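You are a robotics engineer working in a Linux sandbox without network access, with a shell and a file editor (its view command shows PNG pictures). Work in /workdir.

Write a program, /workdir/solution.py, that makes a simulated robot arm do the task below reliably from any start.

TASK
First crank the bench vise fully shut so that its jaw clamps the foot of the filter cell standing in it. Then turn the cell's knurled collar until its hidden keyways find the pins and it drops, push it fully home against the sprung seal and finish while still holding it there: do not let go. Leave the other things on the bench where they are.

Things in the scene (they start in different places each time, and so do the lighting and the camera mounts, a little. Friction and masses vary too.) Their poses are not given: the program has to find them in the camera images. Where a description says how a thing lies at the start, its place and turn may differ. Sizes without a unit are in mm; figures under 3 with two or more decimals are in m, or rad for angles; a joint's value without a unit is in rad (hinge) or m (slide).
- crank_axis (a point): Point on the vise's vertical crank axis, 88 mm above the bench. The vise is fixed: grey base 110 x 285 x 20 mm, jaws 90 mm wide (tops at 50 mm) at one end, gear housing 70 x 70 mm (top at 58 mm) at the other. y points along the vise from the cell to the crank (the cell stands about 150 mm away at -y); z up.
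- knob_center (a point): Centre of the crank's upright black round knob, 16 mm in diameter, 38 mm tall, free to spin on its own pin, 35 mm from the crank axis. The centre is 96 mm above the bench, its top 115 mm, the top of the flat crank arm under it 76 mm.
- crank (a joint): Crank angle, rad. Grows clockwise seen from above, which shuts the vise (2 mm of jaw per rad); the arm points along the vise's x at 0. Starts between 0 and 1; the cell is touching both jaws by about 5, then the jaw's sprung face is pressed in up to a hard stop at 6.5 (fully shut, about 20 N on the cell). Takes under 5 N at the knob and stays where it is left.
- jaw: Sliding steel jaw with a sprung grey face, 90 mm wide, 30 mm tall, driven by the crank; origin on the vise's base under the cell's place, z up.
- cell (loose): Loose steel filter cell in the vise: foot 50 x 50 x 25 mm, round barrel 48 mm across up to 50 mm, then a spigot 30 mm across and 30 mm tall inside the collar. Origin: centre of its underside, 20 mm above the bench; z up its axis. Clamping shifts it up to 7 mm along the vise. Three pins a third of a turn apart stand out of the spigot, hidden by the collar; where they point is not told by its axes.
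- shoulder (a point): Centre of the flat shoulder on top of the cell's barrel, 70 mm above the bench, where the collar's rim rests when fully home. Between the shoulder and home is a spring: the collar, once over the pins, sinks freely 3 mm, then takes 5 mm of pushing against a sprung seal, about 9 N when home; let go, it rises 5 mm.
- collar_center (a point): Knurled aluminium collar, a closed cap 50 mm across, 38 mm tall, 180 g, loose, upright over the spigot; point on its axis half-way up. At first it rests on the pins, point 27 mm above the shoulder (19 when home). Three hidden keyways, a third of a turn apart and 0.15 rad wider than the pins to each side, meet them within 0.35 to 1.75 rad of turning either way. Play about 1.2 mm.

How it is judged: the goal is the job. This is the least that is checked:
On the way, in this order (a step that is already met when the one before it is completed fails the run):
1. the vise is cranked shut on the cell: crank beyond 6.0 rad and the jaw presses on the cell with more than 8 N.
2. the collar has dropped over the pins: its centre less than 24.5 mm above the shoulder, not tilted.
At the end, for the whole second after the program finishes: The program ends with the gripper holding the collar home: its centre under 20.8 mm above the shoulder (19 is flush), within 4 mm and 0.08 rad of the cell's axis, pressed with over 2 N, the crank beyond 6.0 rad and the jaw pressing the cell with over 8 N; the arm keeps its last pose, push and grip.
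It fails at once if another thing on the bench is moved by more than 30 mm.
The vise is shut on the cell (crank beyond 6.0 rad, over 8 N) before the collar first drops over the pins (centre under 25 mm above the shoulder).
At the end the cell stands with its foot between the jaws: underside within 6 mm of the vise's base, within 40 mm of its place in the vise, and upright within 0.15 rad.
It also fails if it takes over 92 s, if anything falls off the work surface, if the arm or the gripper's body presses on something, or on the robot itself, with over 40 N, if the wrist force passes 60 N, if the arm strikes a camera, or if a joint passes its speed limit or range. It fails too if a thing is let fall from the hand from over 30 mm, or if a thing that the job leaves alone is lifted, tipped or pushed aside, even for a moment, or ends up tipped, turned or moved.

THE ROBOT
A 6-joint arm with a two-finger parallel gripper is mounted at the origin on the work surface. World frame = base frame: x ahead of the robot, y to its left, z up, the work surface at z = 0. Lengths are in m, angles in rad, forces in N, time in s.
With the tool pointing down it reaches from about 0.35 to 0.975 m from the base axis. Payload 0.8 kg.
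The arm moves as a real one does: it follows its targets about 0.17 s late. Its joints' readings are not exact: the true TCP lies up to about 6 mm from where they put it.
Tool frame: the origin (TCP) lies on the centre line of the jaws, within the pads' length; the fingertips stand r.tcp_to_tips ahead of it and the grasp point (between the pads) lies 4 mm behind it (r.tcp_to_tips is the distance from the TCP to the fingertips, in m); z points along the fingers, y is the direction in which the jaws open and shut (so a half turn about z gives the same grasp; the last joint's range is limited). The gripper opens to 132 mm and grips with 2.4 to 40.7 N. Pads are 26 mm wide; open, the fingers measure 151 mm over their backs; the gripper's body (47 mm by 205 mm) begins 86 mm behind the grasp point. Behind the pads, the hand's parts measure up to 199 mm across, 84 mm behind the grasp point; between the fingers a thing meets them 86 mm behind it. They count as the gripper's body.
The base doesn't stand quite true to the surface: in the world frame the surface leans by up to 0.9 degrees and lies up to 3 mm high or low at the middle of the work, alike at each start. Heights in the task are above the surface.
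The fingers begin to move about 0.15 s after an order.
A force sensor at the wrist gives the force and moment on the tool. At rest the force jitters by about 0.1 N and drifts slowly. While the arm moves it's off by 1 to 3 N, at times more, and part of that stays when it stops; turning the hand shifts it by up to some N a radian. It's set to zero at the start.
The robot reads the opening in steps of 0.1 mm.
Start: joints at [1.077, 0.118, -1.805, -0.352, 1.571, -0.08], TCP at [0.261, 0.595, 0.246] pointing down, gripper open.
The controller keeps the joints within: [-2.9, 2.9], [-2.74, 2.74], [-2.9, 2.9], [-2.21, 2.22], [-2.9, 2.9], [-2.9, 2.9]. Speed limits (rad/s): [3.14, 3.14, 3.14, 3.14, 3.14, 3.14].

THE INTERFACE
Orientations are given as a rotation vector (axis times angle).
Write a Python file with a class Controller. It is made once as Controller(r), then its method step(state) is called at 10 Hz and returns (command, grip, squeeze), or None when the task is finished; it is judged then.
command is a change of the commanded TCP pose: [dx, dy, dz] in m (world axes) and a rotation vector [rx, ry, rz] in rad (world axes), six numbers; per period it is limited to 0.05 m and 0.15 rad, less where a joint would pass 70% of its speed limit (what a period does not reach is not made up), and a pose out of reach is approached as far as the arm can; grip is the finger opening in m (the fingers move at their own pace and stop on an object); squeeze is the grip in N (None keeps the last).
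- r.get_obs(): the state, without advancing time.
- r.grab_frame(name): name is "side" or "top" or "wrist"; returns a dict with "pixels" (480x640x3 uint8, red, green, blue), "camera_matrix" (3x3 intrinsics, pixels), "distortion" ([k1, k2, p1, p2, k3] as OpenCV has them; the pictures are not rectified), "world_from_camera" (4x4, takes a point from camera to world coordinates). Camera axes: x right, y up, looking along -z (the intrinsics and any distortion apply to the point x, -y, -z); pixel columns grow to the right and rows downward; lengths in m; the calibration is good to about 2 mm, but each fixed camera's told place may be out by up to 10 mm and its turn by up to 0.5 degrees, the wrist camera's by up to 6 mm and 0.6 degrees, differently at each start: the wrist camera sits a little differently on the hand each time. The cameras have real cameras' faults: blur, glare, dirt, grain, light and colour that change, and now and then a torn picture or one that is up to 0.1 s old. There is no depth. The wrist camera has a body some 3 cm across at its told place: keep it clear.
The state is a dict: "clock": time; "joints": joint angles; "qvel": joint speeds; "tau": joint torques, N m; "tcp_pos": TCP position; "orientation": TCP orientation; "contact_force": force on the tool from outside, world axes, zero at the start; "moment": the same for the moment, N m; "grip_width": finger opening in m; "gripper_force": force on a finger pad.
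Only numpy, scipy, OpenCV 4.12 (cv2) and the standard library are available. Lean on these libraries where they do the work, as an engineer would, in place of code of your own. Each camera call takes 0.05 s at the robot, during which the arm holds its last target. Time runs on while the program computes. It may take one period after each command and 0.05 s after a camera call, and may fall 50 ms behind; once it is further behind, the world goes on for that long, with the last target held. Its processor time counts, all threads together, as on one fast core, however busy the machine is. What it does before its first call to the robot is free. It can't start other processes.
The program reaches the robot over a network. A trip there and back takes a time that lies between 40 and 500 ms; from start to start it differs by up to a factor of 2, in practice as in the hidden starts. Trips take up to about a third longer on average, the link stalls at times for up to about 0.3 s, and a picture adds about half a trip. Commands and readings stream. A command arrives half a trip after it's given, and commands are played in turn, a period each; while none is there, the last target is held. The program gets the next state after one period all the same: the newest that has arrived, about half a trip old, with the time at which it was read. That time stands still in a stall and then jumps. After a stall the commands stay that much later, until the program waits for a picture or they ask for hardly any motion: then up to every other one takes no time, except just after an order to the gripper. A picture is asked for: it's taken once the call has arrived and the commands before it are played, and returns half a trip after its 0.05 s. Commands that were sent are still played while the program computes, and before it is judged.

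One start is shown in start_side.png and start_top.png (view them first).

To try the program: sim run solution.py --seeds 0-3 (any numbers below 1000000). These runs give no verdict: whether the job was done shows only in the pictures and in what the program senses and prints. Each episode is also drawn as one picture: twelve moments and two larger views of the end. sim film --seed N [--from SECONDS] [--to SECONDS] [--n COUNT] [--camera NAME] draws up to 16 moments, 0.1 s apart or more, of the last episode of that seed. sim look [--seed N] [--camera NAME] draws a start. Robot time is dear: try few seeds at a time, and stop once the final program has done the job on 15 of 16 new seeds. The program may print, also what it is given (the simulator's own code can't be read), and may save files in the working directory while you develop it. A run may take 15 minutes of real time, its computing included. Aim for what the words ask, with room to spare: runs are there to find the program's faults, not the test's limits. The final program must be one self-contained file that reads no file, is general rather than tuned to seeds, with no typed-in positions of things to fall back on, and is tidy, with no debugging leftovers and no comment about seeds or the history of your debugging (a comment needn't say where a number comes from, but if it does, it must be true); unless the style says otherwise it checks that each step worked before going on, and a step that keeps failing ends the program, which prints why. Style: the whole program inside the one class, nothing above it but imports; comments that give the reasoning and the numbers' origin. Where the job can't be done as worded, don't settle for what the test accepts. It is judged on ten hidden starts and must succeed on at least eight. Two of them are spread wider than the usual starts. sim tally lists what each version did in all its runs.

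View /workdir/start_side.png

View /workdir/start_top.png

```bash
cd /workdir; ls -la; sim --help; sim run --help; sim look --help; sim film --help; nproc; python3 -V
```

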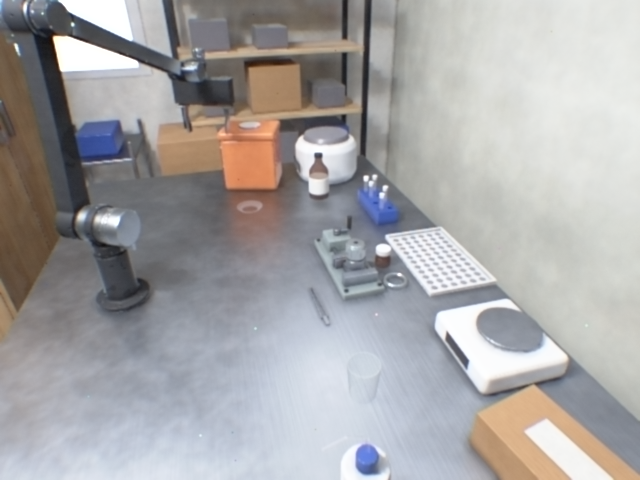

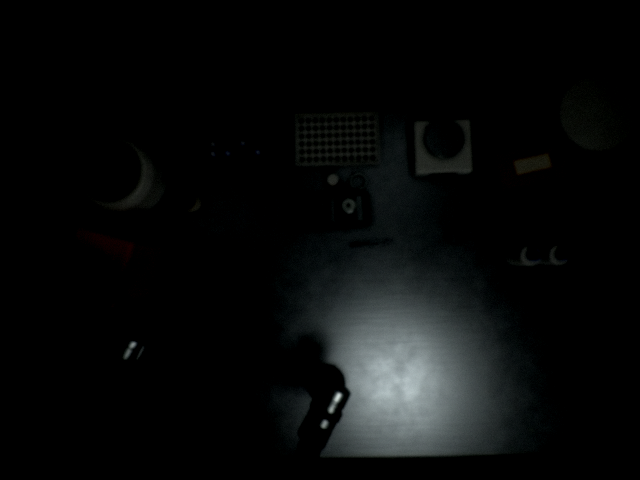

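```text
total 428
drwxr-xr-x  3 agent agent   4096 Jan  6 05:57 .
drwxr-xr-x 23 root  root    4096 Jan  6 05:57 ..
drwxr-xr-x  2 agent agent   4096 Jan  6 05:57 pics
-rw-r--r--  1 agent agent 311463 Jan  1  1970 start_side.png
-rw-r--r--  1 agent agent 110065 Jan  1  1970 start_top.png
usage: sim [-h] {run,look,film,tally} ...

positional arguments:
  {run,look,film,tally}

options:
  -h, --help            show this help message and exit
usage: sim run [-h] [--seeds SEEDS] [--film] program

positional arguments:
  program

options:
  -h, --help     show this help message and exit
  --seeds SEEDS
  --film
usage: sim look [-h] [--seed SEED] [--camera CAMERA]

options:
  -h, --help       show this help message and exit
  --seed SEED
  --camera CAMERA
usage: sim film [-h] [--seed SEED] [--from START] [--to STOP] [--n N]
                [--camera CAMERA]

options:
  -h, --help       show this help message and exit
  --seed SEED
  --from START
  --to STOP
  --n N
  --camera CAMERA
4
Python 3.13.15
```

```bash
cd /workdir; for s in 0 1 2 3 4 5; do for c in side top wrist; do sim look --seed $s --camera $c; done; done; ls pics; python3 -c "import matplotlib, PIL; print('ok')"; sim tally
```

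```text
picture: /workdir/pics/look_1.png
picture: /workdir/pics/look_2.png
picture: /workdir/pics/look_3.png
picture: /workdir/pics/look_4.png
picture: /workdir/pics/look_5.png
picture: /workdir/pics/look_6.png
picture: /workdir/pics/look_7.png
picture: /workdir/pics/look_8.png
picture: /workdir/pics/look_9.png
picture: /workdir/pics/look_10.png
picture: /workdir/pics/look_11.png
picture: /workdir/pics/look_12.png
picture: /workdir/pics/look_13.png
picture: /workdir/pics/look_14.png
picture: /workdir/pics/look_15.png
picture: /workdir/pics/look_16.png
picture: /workdir/pics/look_17.png
picture: /workdir/pics/look_18.png
look_1.png
look_10.png
look_11.png
look_12.png
look_13.png
look_14.png
look_15.png
look_16.png
look_17.png
look_18.png
look_2.png
look_3.png
look_4.png
look_5.png
look_6.png
look_7.png
look_8.png
look_9.png
no runs yet
Traceback (most recent call last):
  File "<string>", line 1, in <module>
    import matplotlib, PIL; print('ok')
    ^^^^^^^^^^^^^^^^^^^^^^
ModuleNotFoundError: No module named 'matplotlib'
```

```bash
cd /workdir; cat > mont.py <<'E'
import cv2,sys,numpy as np
out=sys.argv[1];n=int(sys.argv[2]);ims=[cv2.imread(f) for f in sys.argv[3:]]
while len(ims)%n: ims.append(ims[0]*0)
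cv2.imwrite(out,np.vstack([np.hstack(ims[i:i+n]) for i in range(0,len(ims),n)]))
E
python3 mont.py m1.png 3 pics/look_{1..9}.png; python3 mont.py m2.png 3 pics/look_{10..18}.png
```

View /workdir/m1.png

View /workdir/m2.png

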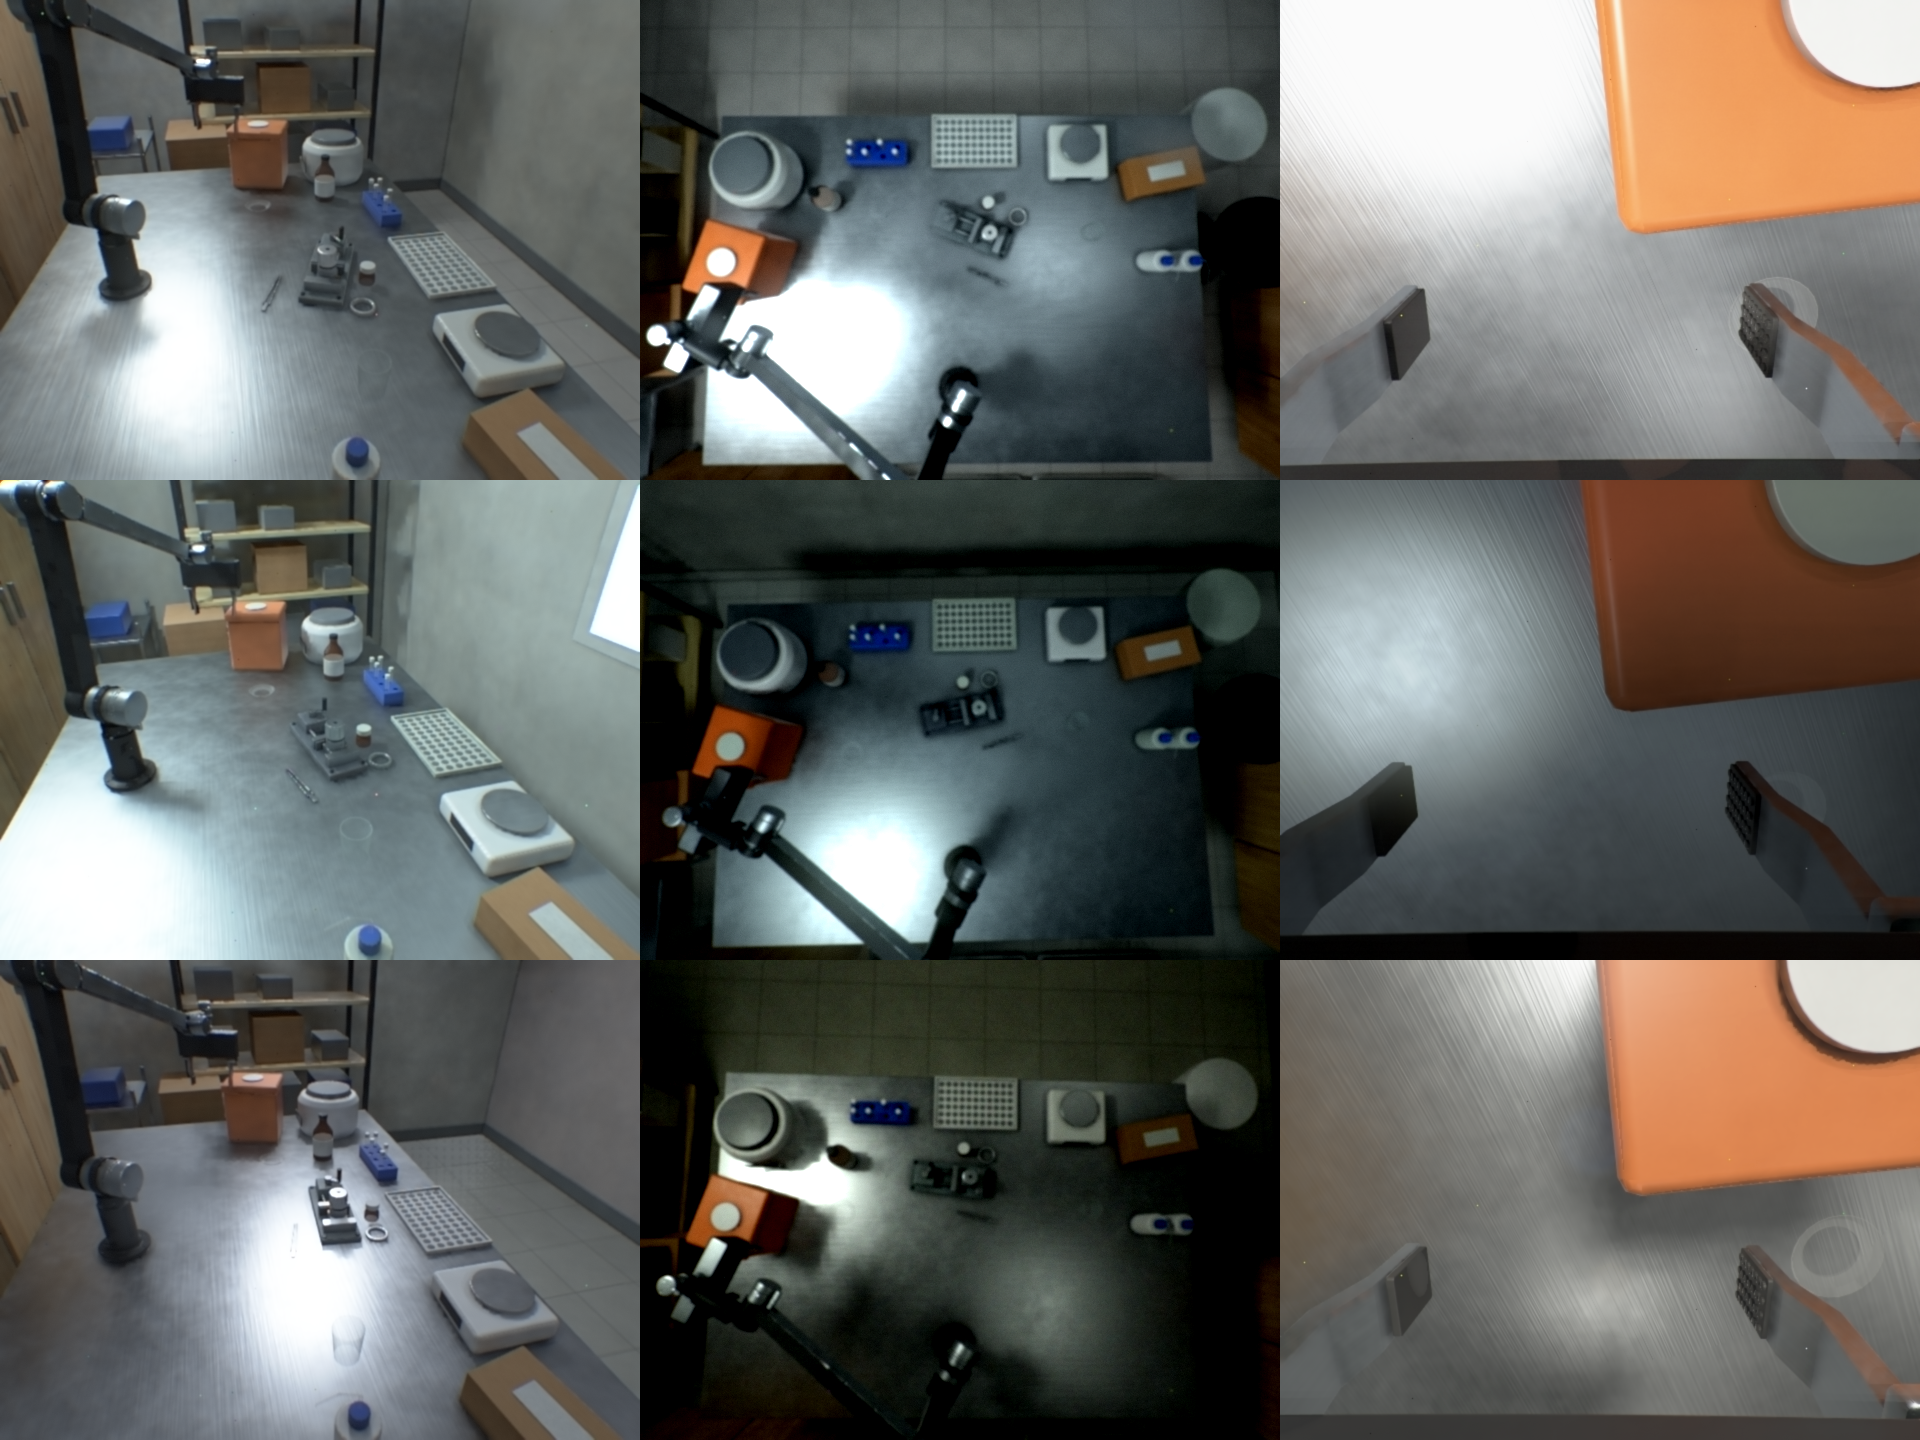

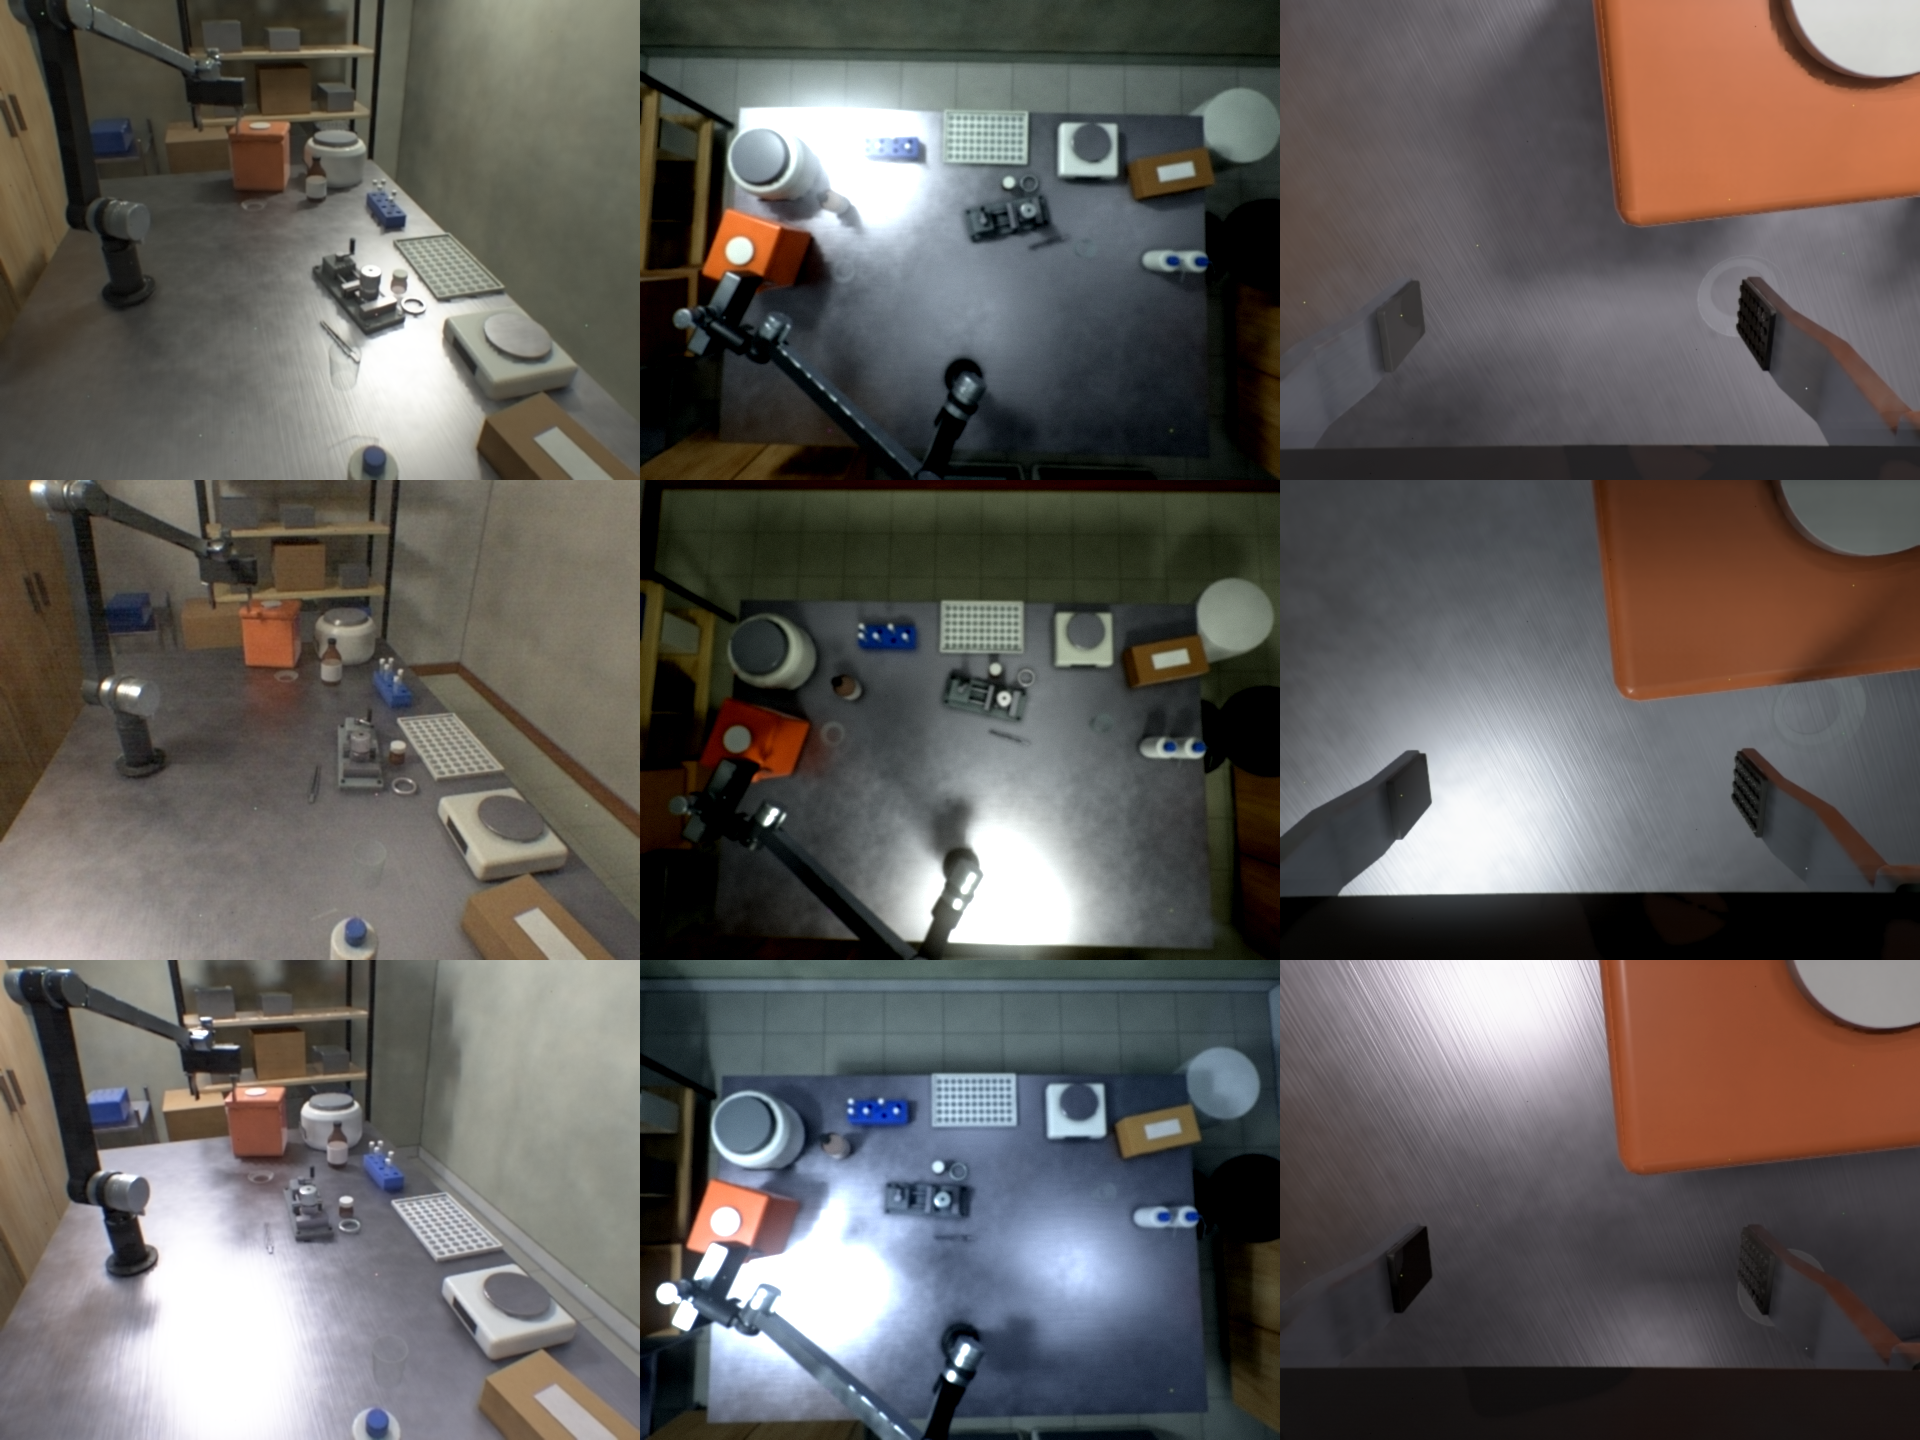

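```bash
cd /workdir; mkdir -p d; cat > ex0.py <<'E'
import numpy as np, pickle, time
from scipy.spatial.transform import Rotation as R
np.set_printoptions(precision=4,suppress=True)
class Controller:
    def __init__(s,r):
        s.r=r; print([a for a in dir(r) if not a.startswith('_')], r.tcp_to_tips)
    def step(s,st):
        print(st)
        T=np.eye(4);T[:3,:3]=R.from_rotvec(st['orientation']).as_matrix();T[:3,3]=st['tcp_pos'];print(T)
        for n in ('side','top','wrist'):
            f=s.r.grab_frame(n); print(n,{k:v for k,v in f.items() if k!='pixels'}, s.r.get_obs()['clock'])
        print(np.linalg.inv(T)@f['world_from_camera'])
        return None
E
sim run ex0.py --seeds 0
```

```text
seed 0: ran (1.67 s)
  peaks (forces smoothed over 0.04 s; joint_speed as a share of its limit): {'wrist_N': 1.18, 'joint_speed': 0.01}
  printed:
    ['Unreachable', 'get_obs', 'grab_frame', 'tcp_to_tips'] 0.008
    {'clock': 0.0, 'joints': array([ 1.0718,  0.1182, -1.8174, -0.3381,  1.5655, -0.0803]), 'qvel': array([-0.0031, -0.0126,  0.0364, -0.0377, -0.0054, -0.0016]), 'tau': array([  0.2008, -18.1643,  10.5961,  -1.7231,   0.0188,   0.0015]), 'tcp_pos': array([0.2617, 0.5861, 0.2365]), 'orientation': array([ 2.6199,  1.7018, -0.0329]), 'contact_force': array([0., 0., 0.]), 'moment': array([-0.0001, -0.0008,  0.0005]), 'gripper_force': 0.0, 'grip_width': 0.132384}
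    [[ 0.4064  0.9136 -0.0082  0.2617]
     [ 0.9133 -0.4065 -0.026   0.5861]
     [-0.0271  0.0031 -0.9996  0.2365]
     [ 0.      0.      0.      1.    ]]
    side {'camera_matrix': array([[426.4267,   0.    , 319.5   ],
           [  0.    , 426.4267, 239.5   ],
           [  0.    ,   0.    ,   1.    ]]), 'distortion': array([-0.05,  0.06,  0.  ,  0.  ,  0.  ]), 'world_from_camera': array([[ 0.9756,  0.0918, -0.1992,  0.2811],
           [-0.2185,  0.4867, -0.8458, -0.9858],
           [ 0.0193,  0.8688,  0.4949,  0.658 ],
           [ 0.    ,  0.    ,  0.    ,  1.    ]])} 0.1
    top {'camera_matrix': array([[351.7333,   0.    , 324.14  ],
           [  0.    , 351.7333, 235.2067],
           [  0.    ,   0.    ,   1.    ]]), 'distortion': array([0., 0., 0., 0., 0.]), 'world_from_camera': array([[-0.0102,  0.9952, -0.0975,  0.3981],
           [-0.9999, -0.0098,  0.0054, -0.0164],
           [ 0.0044,  0.0976,  0.9952,  1.2323],
           [ 0.    ,  0.    ,  0.    ,  1.    ]])} 0.2167
    wrist {'camera_matrix': array([[422.9333,   0.    , 319.1   ],
           [  0.    , 422.9333, 233.3667],
           [  0.    ,   0.    ,   1.    ]]), 'distortion': array([0.0232, 0.    , 0.    , 0.    , 0.    ]), 'world_from_camera': array([[ 0.9137,  0.3882,  0.12  ,  0.3011],
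           [-0.4064,  0.872 ,  0.273 ,  0.6581],
           [ 0.0014, -0.2982,  0.9545,  0.3933],
           [ 0.    ,  0.    ,  0.    ,  1.    ]])} 0.35
    [[ 0.0002  0.9622  0.2722  0.0776]
     [ 1.     -0.0007  0.0016  0.0072]
     [ 0.0017  0.2722 -0.9622 -0.1589]
     [ 0.      0.      0.      1.    ]]
1 run
```

```bash
cd /workdir; cat > ex1.py <<'E'
import numpy as np, pickle, time, os
from scipy.spatial.transform import Rotation as R
np.set_printoptions(precision=4,suppress=True)
class Controller:
    def __init__(s,r):
        s.r=r; s.g=None; s.log=[]; s.fr=[]; s.grip=0.132
    def step(s,st):
        s.st=st
        if s.g is None:
            s.p=np.array([0.261,0.595,0.246]); s.R=R.from_rotvec(st['orientation']); s.g=s.run()
        c=next(s.g,None)
        s.log.append((dict(st),s.p.copy(),s.R.as_rotvec()))
        if c is None:
            pickle.dump((s.log,s.fr),open('/workdir/d/ex1_%d.pkl'%int(time.time()*1000),'wb'))
        return c
    def to(s,p,Rr):
        c=np.r_[p-s.p,(Rr*s.R.inv()).as_rotvec()]; s.p=np.array(p); s.R=Rr
        return c,s.grip,10
    def move(s,p,yaw,T):
        p=np.array(p);p0=s.p.copy();R0=s.R;dr=(R.from_euler('xz',[np.pi,yaw])*R0.inv()).as_rotvec();n=int(T*10)
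        for i in range(1,n+1):
            u=i/n;u=u*u*(3-2*u)
            yield s.to(p0+(p-p0)*u,R.from_rotvec(dr*u)*R0)
        for i in range(10): yield s.to(s.p,s.R)
    def snap(s,n='wrist'):
        f=s.r.grab_frame(n); s.fr.append((n,f,s.r.get_obs(),s.p.copy()))
    def run(s):
        s.snap('side');s.snap('top');s.snap()
        yield from s.move([.54,0,.32],0,2.5); s.snap()
        yield from s.move([.56,0.03,.18],0,1.2); s.snap()
        yield from s.move([.58,0.03,.18],1.5,1.8); s.snap()
        s.grip=0.0
        yield from s.move([.58,0.03,.18],0,1.8); s.snap()
        yield from s.move([.58,0.03,.18],-1.5,1.8); s.snap()
E
sim run ex1.py --seeds 0-1; cat > v1.py <<'E'
import pickle,glob,cv2,numpy as np
np.set_printoptions(precision=4,suppress=True,linewidth=200)
from scipy.spatial.transform import Rotation as R
for k,f in enumerate(sorted(glob.glob('d/ex1_*'))):
    log,fr=pickle.load(open(f,'rb'))
    ims=[x[1]['pixels'][...,::-1] for x in fr[2:]]
    cv2.imwrite(f'm{k}.png',np.vstack([np.hstack(ims[:3]),np.hstack(ims[3:])]))
    for n,F,st,p in fr[2:]:
        T=np.eye(4);T[:3,:3]=R.from_rotvec(st['orientation']).as_matrix();T[:3,3]=st['tcp_pos']
        print((np.linalg.inv(T)@F['world_from_camera'])[:3].ravel())
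    if k==0:
      for st,p,r in log[::2]: print('%.2f'%st['clock'],p,(st['tcp_pos']-p)*1e3,(R.from_rotvec(st['orientation'])*R.from_rotvec(r).inv()).as_rotvec(),st['contact_force'].round(2),st['moment'].round(3),round(st['grip_width'],4))
E
python3 v1.py
```

```text
seed 0: ran (16.49 s)
  peaks (forces smoothed over 0.04 s; joint_speed as a share of its limit): {'wrist_N': 1.48, 'joint_speed': 0.4}
seed 1: ran (16.52 s)
  peaks (forces smoothed over 0.04 s; joint_speed as a share of its limit): {'wrist_N': 1.45, 'joint_speed': 0.4}
seed 0 drawn, picture: /workdir/pics/film_3_0.png
seed 1 drawn, picture: /workdir/pics/film_3_1.png
2 run
[ 0.0002  0.9634  0.2681  0.078   1.     -0.0006  0.0014  0.0072  0.0015  0.2681 -0.9634 -0.1608]
[ 0.0001  0.9624  0.2717  0.0777  1.     -0.0006  0.0015  0.0073  0.0015  0.2717 -0.9624 -0.1591]
[ 0.0001  0.9624  0.2717  0.0777  1.     -0.0006  0.0015  0.0073  0.0016  0.2717 -0.9624 -0.1591]
[ 0.0001  0.9624  0.2717  0.0777  1.     -0.0006  0.0015  0.0073  0.0016  0.2717 -0.9624 -0.1591]
[ 0.      0.9624  0.2717  0.0777  1.     -0.0005  0.0015  0.0073  0.0016  0.2717 -0.9624 -0.1591]
[ 0.0001  0.9624  0.2717  0.0777  1.     -0.0006  0.0015  0.0073  0.0016  0.2717 -0.9624 -0.1591]
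0.00 [0.2623 0.5922 0.2463] [-0.5628 -6.1381 -9.833 ] [-0.0001  0.0001  0.0054] [0. 0. 0.] [-0.    -0.001  0.   ] 0.1324
0.55 [0.2721 0.5714 0.2489] [-10.8408  13.6592 -13.7039] [-0.0037  0.0025  0.0457] [-0.29 -0.51 -1.92] [-0.051  0.019 -0.008] 0.1324
0.72 [0.29   0.5331 0.2537] [-27.0942  52.6806  -7.2628] [0.023  0.0013 0.1082] [-1.13 -0.38  0.06] [ 0.007  0.031 -0.001] 0.132
0.95 [0.3144 0.4812 0.2602] [-38.1771  74.4384  -8.3448] [ 0.0217 -0.0079  0.1547] [-0.94 -1.2  -1.61] [-0.035  0.024 -0.003] 0.132
1.16 [0.3434 0.4192 0.2679] [-39.5153  87.7061  -9.1754] [ 0.0238 -0.0106  0.1744] [ 0.7   0.41 -0.59] [-0.02   0.036 -0.002] 0.132
1.35 [0.3755 0.3508 0.2764] [-45.493  102.3829 -10.5535] [ 0.0198 -0.0159  0.2035] [-0.6   1.4  -2.63] [-0.046  0.009  0.002] 0.132
1.55 [0.4089 0.2797 0.2852] [-49.8599 110.7422 -11.2314] [ 0.0194 -0.0174  0.2186] [0.09 0.85 0.17] [-0.042  0.01  -0.013] 0.132
1.75 [0.4418 0.2094 0.294 ] [-50.088  111.5754 -11.2108] [ 0.016  -0.0213  0.2196] [ 0.5   0.67 -0.66] [-0.053  0.007 -0.003] 0.132
1.95 [0.4726 0.1438 0.3021] [-47.3833 105.5803 -10.5833] [ 0.0076 -0.026   0.2097] [ 3.13 -1.14 -1.23] [-0.066 -0.009 -0.008] 0.132
2.15 [0.4995 0.0864 0.3093] [-45.043   91.6839 -15.0725] [-0.0031 -0.0193  0.1861] [ 0.3   0.06 -1.33] [-0.049 -0.034  0.002] 0.132
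2.35 [0.5209 0.0408 0.3149] [-39.3915  75.7531 -11.8253] [ 0.0036 -0.0228  0.1504] [ 1.42 -0.86 -0.67] [-0.083 -0.02  -0.01 ] 0.132
2.55 [0.5349 0.0108 0.3187] [-30.0993  51.2315  -9.3909] [-0.0068 -0.0225  0.1063] [ 1.1  -1.57 -0.27] [-0.08  -0.032 -0.017] 0.132
2.75 [0.54 0.   0.32] [-17.7535  22.9673  -5.8004] [-0.0075 -0.0231  0.0521] [ 2.23 -0.64 -1.71] [-0.103 -0.011 -0.009] 0.132
2.95 [0.54 0.   0.32] [-5.3067  3.1776 -1.3153] [-0.0024 -0.0261  0.013 ] [ 2.   -2.02  0.15] [-0.119 -0.024 -0.009] 0.132
3.14 [0.54 0.   0.32] [-1.0196  0.1294 -0.2046] [ 0.0017 -0.0263  0.0055] [ 1.5  -1.78 -0.44] [-0.099 -0.019 -0.022] 0.132
3.35 [0.54 0.   0.32] [0.0637 0.2689 0.1652] [ 0.0027 -0.0266  0.0054] [ 1.33 -1.96 -0.28] [-0.095 -0.012 -0.026] 0.132
3.55 [0.54 0.   0.32] [0.2879 0.2865 0.3138] [ 0.0028 -0.0268  0.0053] [ 1.39 -1.86 -0.43] [-0.088 -0.005 -0.019] 0.132
3.75 [0.54 0.   0.32] [0.3416 0.3283 0.3917] [ 0.0031 -0.0269  0.0053] [ 1.32 -1.74 -0.53] [-0.093  0.004 -0.017] 0.132
4.08 [0.5415 0.0022 0.3096] [-1.1285 -1.8979 10.7841] [ 0.003  -0.0269  0.0053] [ 1.26 -1.83 -0.43] [-0.095 -0.005 -0.021] 0.132
4.29 [0.5452 0.0078 0.2837] [-2.3222 -7.6224 35.9975] [ 0.0028 -0.0322  0.0031] [ 0.96 -1.62 -0.44] [-0.092  0.005 -0.006] 0.132
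4.48 [0.55  0.015 0.25 ] [ -4.5312 -12.0772  52.1967] [ 0.0026 -0.032   0.0016] [ 1.22 -1.33 -1.22] [-0.103  0.001 -0.027] 0.132
4.68 [0.5548 0.0222 0.2163] [ -5.5821 -12.5342  55.2929] [ 0.0033 -0.0297  0.0024] [ 0.89 -3.72  0.45] [-0.094 -0.013 -0.027] 0.132
4.89 [0.5585 0.0278 0.1904] [ -4.3817 -10.3415  45.7234] [ 0.0039 -0.0284  0.0027] [ 1.69 -2.28  0.34] [-0.082 -0.006 -0.018] 0.132
5.08 [0.56 0.03 0.18] [-1.9633 -6.2325 26.7324] [ 0.0043 -0.0273  0.0028] [ 1.4  -2.03 -1.65] [-0.078 -0.019 -0.02 ] 0.132
5.28 [0.56 0.03 0.18] [ 0.1094 -1.7133  6.7432] [ 0.0045 -0.0265  0.0034] [ 1.8  -2.2  -0.91] [-0.095 -0.02  -0.019] 0.132
5.48 [0.56 0.03 0.18] [ 0.8506 -0.2562  1.8178] [ 0.0034 -0.0282  0.0043] [ 1.29 -1.97 -0.25] [-0.089 -0.008 -0.021] 0.132
5.68 [0.56 0.03 0.18] [0.6359 0.0947 1.0076] [ 0.0031 -0.028   0.0048] [ 1.52 -1.72 -0.12] [-0.089 -0.015 -0.022] 0.132
5.88 [0.56 0.03 0.18] [0.4539 0.1681 0.6634] [ 0.0031 -0.0274  0.0049] [ 1.41 -1.91 -0.2 ] [-0.083 -0.014 -0.021] 0.132
6.08 [0.56 0.03 0.18] [0.3892 0.1775 0.5194] [ 0.0031 -0.0272  0.0049] [ 1.42 -1.72 -0.4 ] [-0.102 -0.006 -0.026] 0.132
6.42 [0.5607 0.03   0.18  ] [-0.3211  0.1783  0.4588] [ 0.0037 -0.027  -0.0465] [ 1.35 -1.81 -0.49] [-0.081 -0.002 -0.028] 0.132
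6.63 [0.5625 0.03   0.18  ] [-2.1544  0.1795  0.0618] [ 0.0052 -0.0261 -0.1599] [ 1.21 -1.76 -0.31] [-0.094 -0.016 -0.027] 0.132
6.83 [0.5652 0.03   0.18  ] [-4.8761  0.495  -1.5996] [ 0.0078 -0.0227 -0.2696] [ 1.92 -1.92 -0.18] [-0.085 -0.017 -0.018] 0.132
7.03 [0.5683 0.03   0.18  ] [-8.1515  1.4415 -4.6839] [ 0.0121 -0.0164 -0.3425] [ 1.24 -1.74 -0.04] [-0.084 -0.006 -0.012] 0.132
7.22 [0.5717 0.03   0.18  ] [-9.8216  2.3941 -6.0656] [ 0.0162 -0.0102 -0.3818] [ 1.04 -0.58 -0.38] [-0.07  -0.004 -0.02 ] 0.132
7.42 [0.5748 0.03   0.18  ] [-9.8259  2.7096 -6.0992] [ 0.0199 -0.005  -0.3763] [-0.36 -0.02  0.1 ] [-0.068  0.016 -0.005] 0.132
7.62 [0.5775 0.03   0.18  ] [-9.2158  2.7917 -6.0766] [ 0.0226  0.0004 -0.3258] [-0.46 -0.28 -1.27] [-0.055  0.022 -0.002] 0.132
7.82 [0.5793 0.03   0.18  ] [-8.2058  2.7949 -6.0739] [ 0.024   0.0051 -0.2492] [-0.05  0.59 -0.7 ] [-0.056  0.031  0.006] 0.132
8.02 [0.58 0.03 0.18] [-6.5336  2.7968 -6.0771] [ 0.0248  0.0083 -0.1251] [-1.08 -0.82 -0.66] [-0.054  0.036  0.009] 0.132
8.22 [0.58 0.03 0.18] [-5.0832  2.7461 -6.0719] [ 0.0253  0.0098 -0.018 ] [-1.12 -0.05  0.05] [-0.06   0.039  0.018] 0.132
8.43 [0.58 0.03 0.18] [-2.2988  1.8145 -2.9333] [0.026  0.0057 0.006 ] [-1.04 -0.56  0.04] [-0.052  0.036  0.015] 0.132
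8.62 [0.58 0.03 0.18] [-0.4664  0.6018 -0.5946] [0.0268 0.0025 0.0062] [-0.89 -0.73 -0.67] [-0.046  0.065 -0.002] 0.132
8.82 [0.58 0.03 0.18] [0.1587 0.0469 0.1862] [0.027  0.0014 0.0052] [-0.95 -0.2  -0.63] [-0.053  0.044  0.014] 0.132
9.03 [0.58 0.03 0.18] [ 0.3146 -0.0313  0.3914] [0.0271 0.0011 0.0051] [-0.93 -0.29 -0.33] [-0.047  0.047  0.005] 0.132
9.35 [0.58 0.03 0.18] [ 0.3575 -0.0259  0.4535] [0.0272 0.0004 0.0565] [-0.91 -0.31 -0.44] [-0.038  0.048 -0.001] 0.132
9.55 [0.58 0.03 0.18] [ 0.3581 -0.0242  0.4551] [ 0.0272 -0.0012  0.1733] [-0.7  -0.31 -0.68] [-0.061  0.041  0.007] 0.1193
9.75 [0.58 0.03 0.18] [ 0.4295 -0.0383  0.4826] [ 0.027  -0.0034  0.3046] [-0.79 -0.62 -0.42] [-0.049  0.049  0.   ] 0.0792
9.95 [0.58 0.03 0.18] [ 1.6839 -0.0848  1.4028] [ 0.0256 -0.0101  0.3936] [-0.91  0.23 -0.89] [-0.057  0.032 -0.007] 0.038
10.15 [0.58 0.03 0.18] [ 3.3669 -0.1691  2.6474] [ 0.0234 -0.018   0.4345] [-0.07  0.88 -1.32] [-0.052  0.029 -0.006] 0.0026
10.34 [0.58 0.03 0.18] [ 5.0481 -0.7991  3.9214] [ 0.0189 -0.0249  0.4389] [ 0.22 -0.98 -1.12] [-0.055  0.022 -0.012] 0.0004
10.55 [0.58 0.03 0.18] [ 5.1577 -1.776   3.2727] [ 0.0145 -0.0271  0.3769] [ 1.34 -1.1   0.16] [-0.062  0.014 -0.013] 0.0004
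10.76 [0.58 0.03 0.18] [ 5.2263 -2.2713  2.8707] [ 0.0101 -0.0284  0.2781] [ 0.41 -1.96  0.64] [-0.074  0.008 -0.   ] 0.0004
10.95 [0.58 0.03 0.18] [ 5.2528 -2.3279  2.696 ] [ 0.0073 -0.0288  0.1531] [ 1.98 -2.07 -0.49] [-0.082 -0.003 -0.013] 0.0004
11.15 [0.58 0.03 0.18] [ 5.2586 -2.309   2.6347] [ 0.006  -0.0289  0.0349] [ 0.85 -1.65 -0.64] [-0.086 -0.004 -0.02 ] 0.0004
11.36 [0.58 0.03 0.18] [ 3.2977 -1.7024  1.0136] [ 0.0046 -0.0268  0.0013] [ 1.11 -2.04 -0.43] [-0.074 -0.006 -0.02 ] 0.0004
11.55 [0.58 0.03 0.18] [ 1.4306 -0.4781  0.6571] [ 0.0037 -0.027   0.0016] [ 1.4  -1.72 -0.37] [-0.085 -0.012 -0.015] 0.0004
11.75 [0.58 0.03 0.18] [0.6078 0.1605 0.6076] [ 0.0033 -0.0271  0.0028] [ 1.51 -2.02 -0.29] [-0.081 -0.007 -0.023] 0.0004
11.96 [0.58 0.03 0.18] [0.3859 0.3067 0.5477] [ 0.0031 -0.0271  0.0042] [ 1.62 -1.81 -0.41] [-0.096 -0.021 -0.018] 0.0004
12.32 [0.58 0.03 0.18] [0.3445 0.3302 0.5127] [ 0.0024 -0.0272  0.0564] [ 1.48 -1.74 -0.41] [-0.089 -0.016 -0.021] 0.0004
12.52 [0.58 0.03 0.18] [0.3478 0.2527 0.5129] [ 0.0002 -0.0273  0.1764] [ 1.46 -1.26 -0.49] [-0.097 -0.015 -0.018] 0.0004
12.72 [0.58 0.03 0.18] [0.3472 0.1908 0.5437] [-0.0037 -0.0272  0.2828] [ 1.42 -2.22 -0.03] [-0.089 -0.019 -0.02 ] 0.0004
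12.92 [0.58 0.03 0.18] [0.2687 0.205  0.545 ] [-0.0088 -0.0262  0.3706] [ 1.51 -2.67 -0.76] [-0.099 -0.013 -0.033] 0.0004
13.12 [0.58 0.03 0.18] [0.1578 0.2404 0.5545] [-0.0147 -0.0248  0.4001] [ 1.08 -2.75  0.57] [-0.119 -0.01  -0.031] 0.0004
13.32 [0.58 0.03 0.18] [-0.6035  0.4439  0.0513] [-0.0189 -0.0207  0.3965] [ 2.06 -3.87 -0.39] [-0.138 -0.009 -0.029] 0.0004
13.53 [0.58 0.03 0.18] [-1.9474  2.1724 -0.9406] [-0.0147 -0.0158  0.3527] [ 0.37 -2.83 -0.92] [-0.137 -0.003 -0.049] 0.0004
13.72 [0.58 0.03 0.18] [-3.4967  2.6011 -2.0473] [-0.0148 -0.0094  0.2687] [-0.37 -3.55 -0.5 ] [-0.157  0.011 -0.04 ] 0.0004
13.93 [0.58 0.03 0.18] [-4.5602  2.6561 -2.6328] [-0.0156 -0.0047  0.1445] [-0.18 -4.74 -0.26] [-0.166  0.015 -0.041] 0.0004
14.12 [0.58 0.03 0.18] [-4.3295  2.6097 -1.9065] [-0.0163 -0.0042  0.0398] [ 0.07 -3.94 -0.24] [-0.155  0.022 -0.045] 0.0004
14.32 [0.58 0.03 0.18] [-2.2105  1.364  -0.0479] [-0.0218 -0.0057  0.0099] [-0.16 -4.07 -0.06] [-0.162  0.021 -0.036] 0.0004
14.53 [0.58 0.03 0.18] [-0.4584  0.709   0.2744] [-0.0246 -0.0052  0.0055] [ 0.06 -4.08 -0.19] [-0.153  0.022 -0.033] 0.0004
14.72 [0.58 0.03 0.18] [0.1609 0.3888 0.3008] [-0.0259 -0.0049  0.005 ] [-0.05 -4.33 -0.38] [-0.159  0.024 -0.045] 0.0004
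14.93 [0.58 0.03 0.18] [0.3221 0.2532 0.3515] [-0.0264 -0.0049  0.005 ] [ 0.02 -4.23 -0.47] [-0.158  0.022 -0.048] 0.0004
[ 0.0003  0.9619  0.2733  0.0775  1.     -0.0009  0.002   0.0071  0.0022  0.2733 -0.9619 -0.1583]
[ 0.0001  0.9624  0.2717  0.0777  1.     -0.0005  0.0014  0.0073  0.0015  0.2717 -0.9624 -0.1591]
[ 0.0001  0.9624  0.2717  0.0777  1.     -0.0006  0.0015  0.0073  0.0016  0.2717 -0.9624 -0.1591]
[ 0.0001  0.9624  0.2717  0.0777  1.     -0.0006  0.0015  0.0072  0.0016  0.2717 -0.9624 -0.159 ]
[ 0.      0.9624  0.2717  0.0777  1.     -0.0005  0.0015  0.0073  0.0016  0.2717 -0.9624 -0.1591]
[ 0.0001  0.9624  0.2717  0.0777  1.     -0.0006  0.0015  0.0073  0.0016  0.2717 -0.9624 -0.1591]
```

View /workdir/m0.png

View /workdir/m1.png

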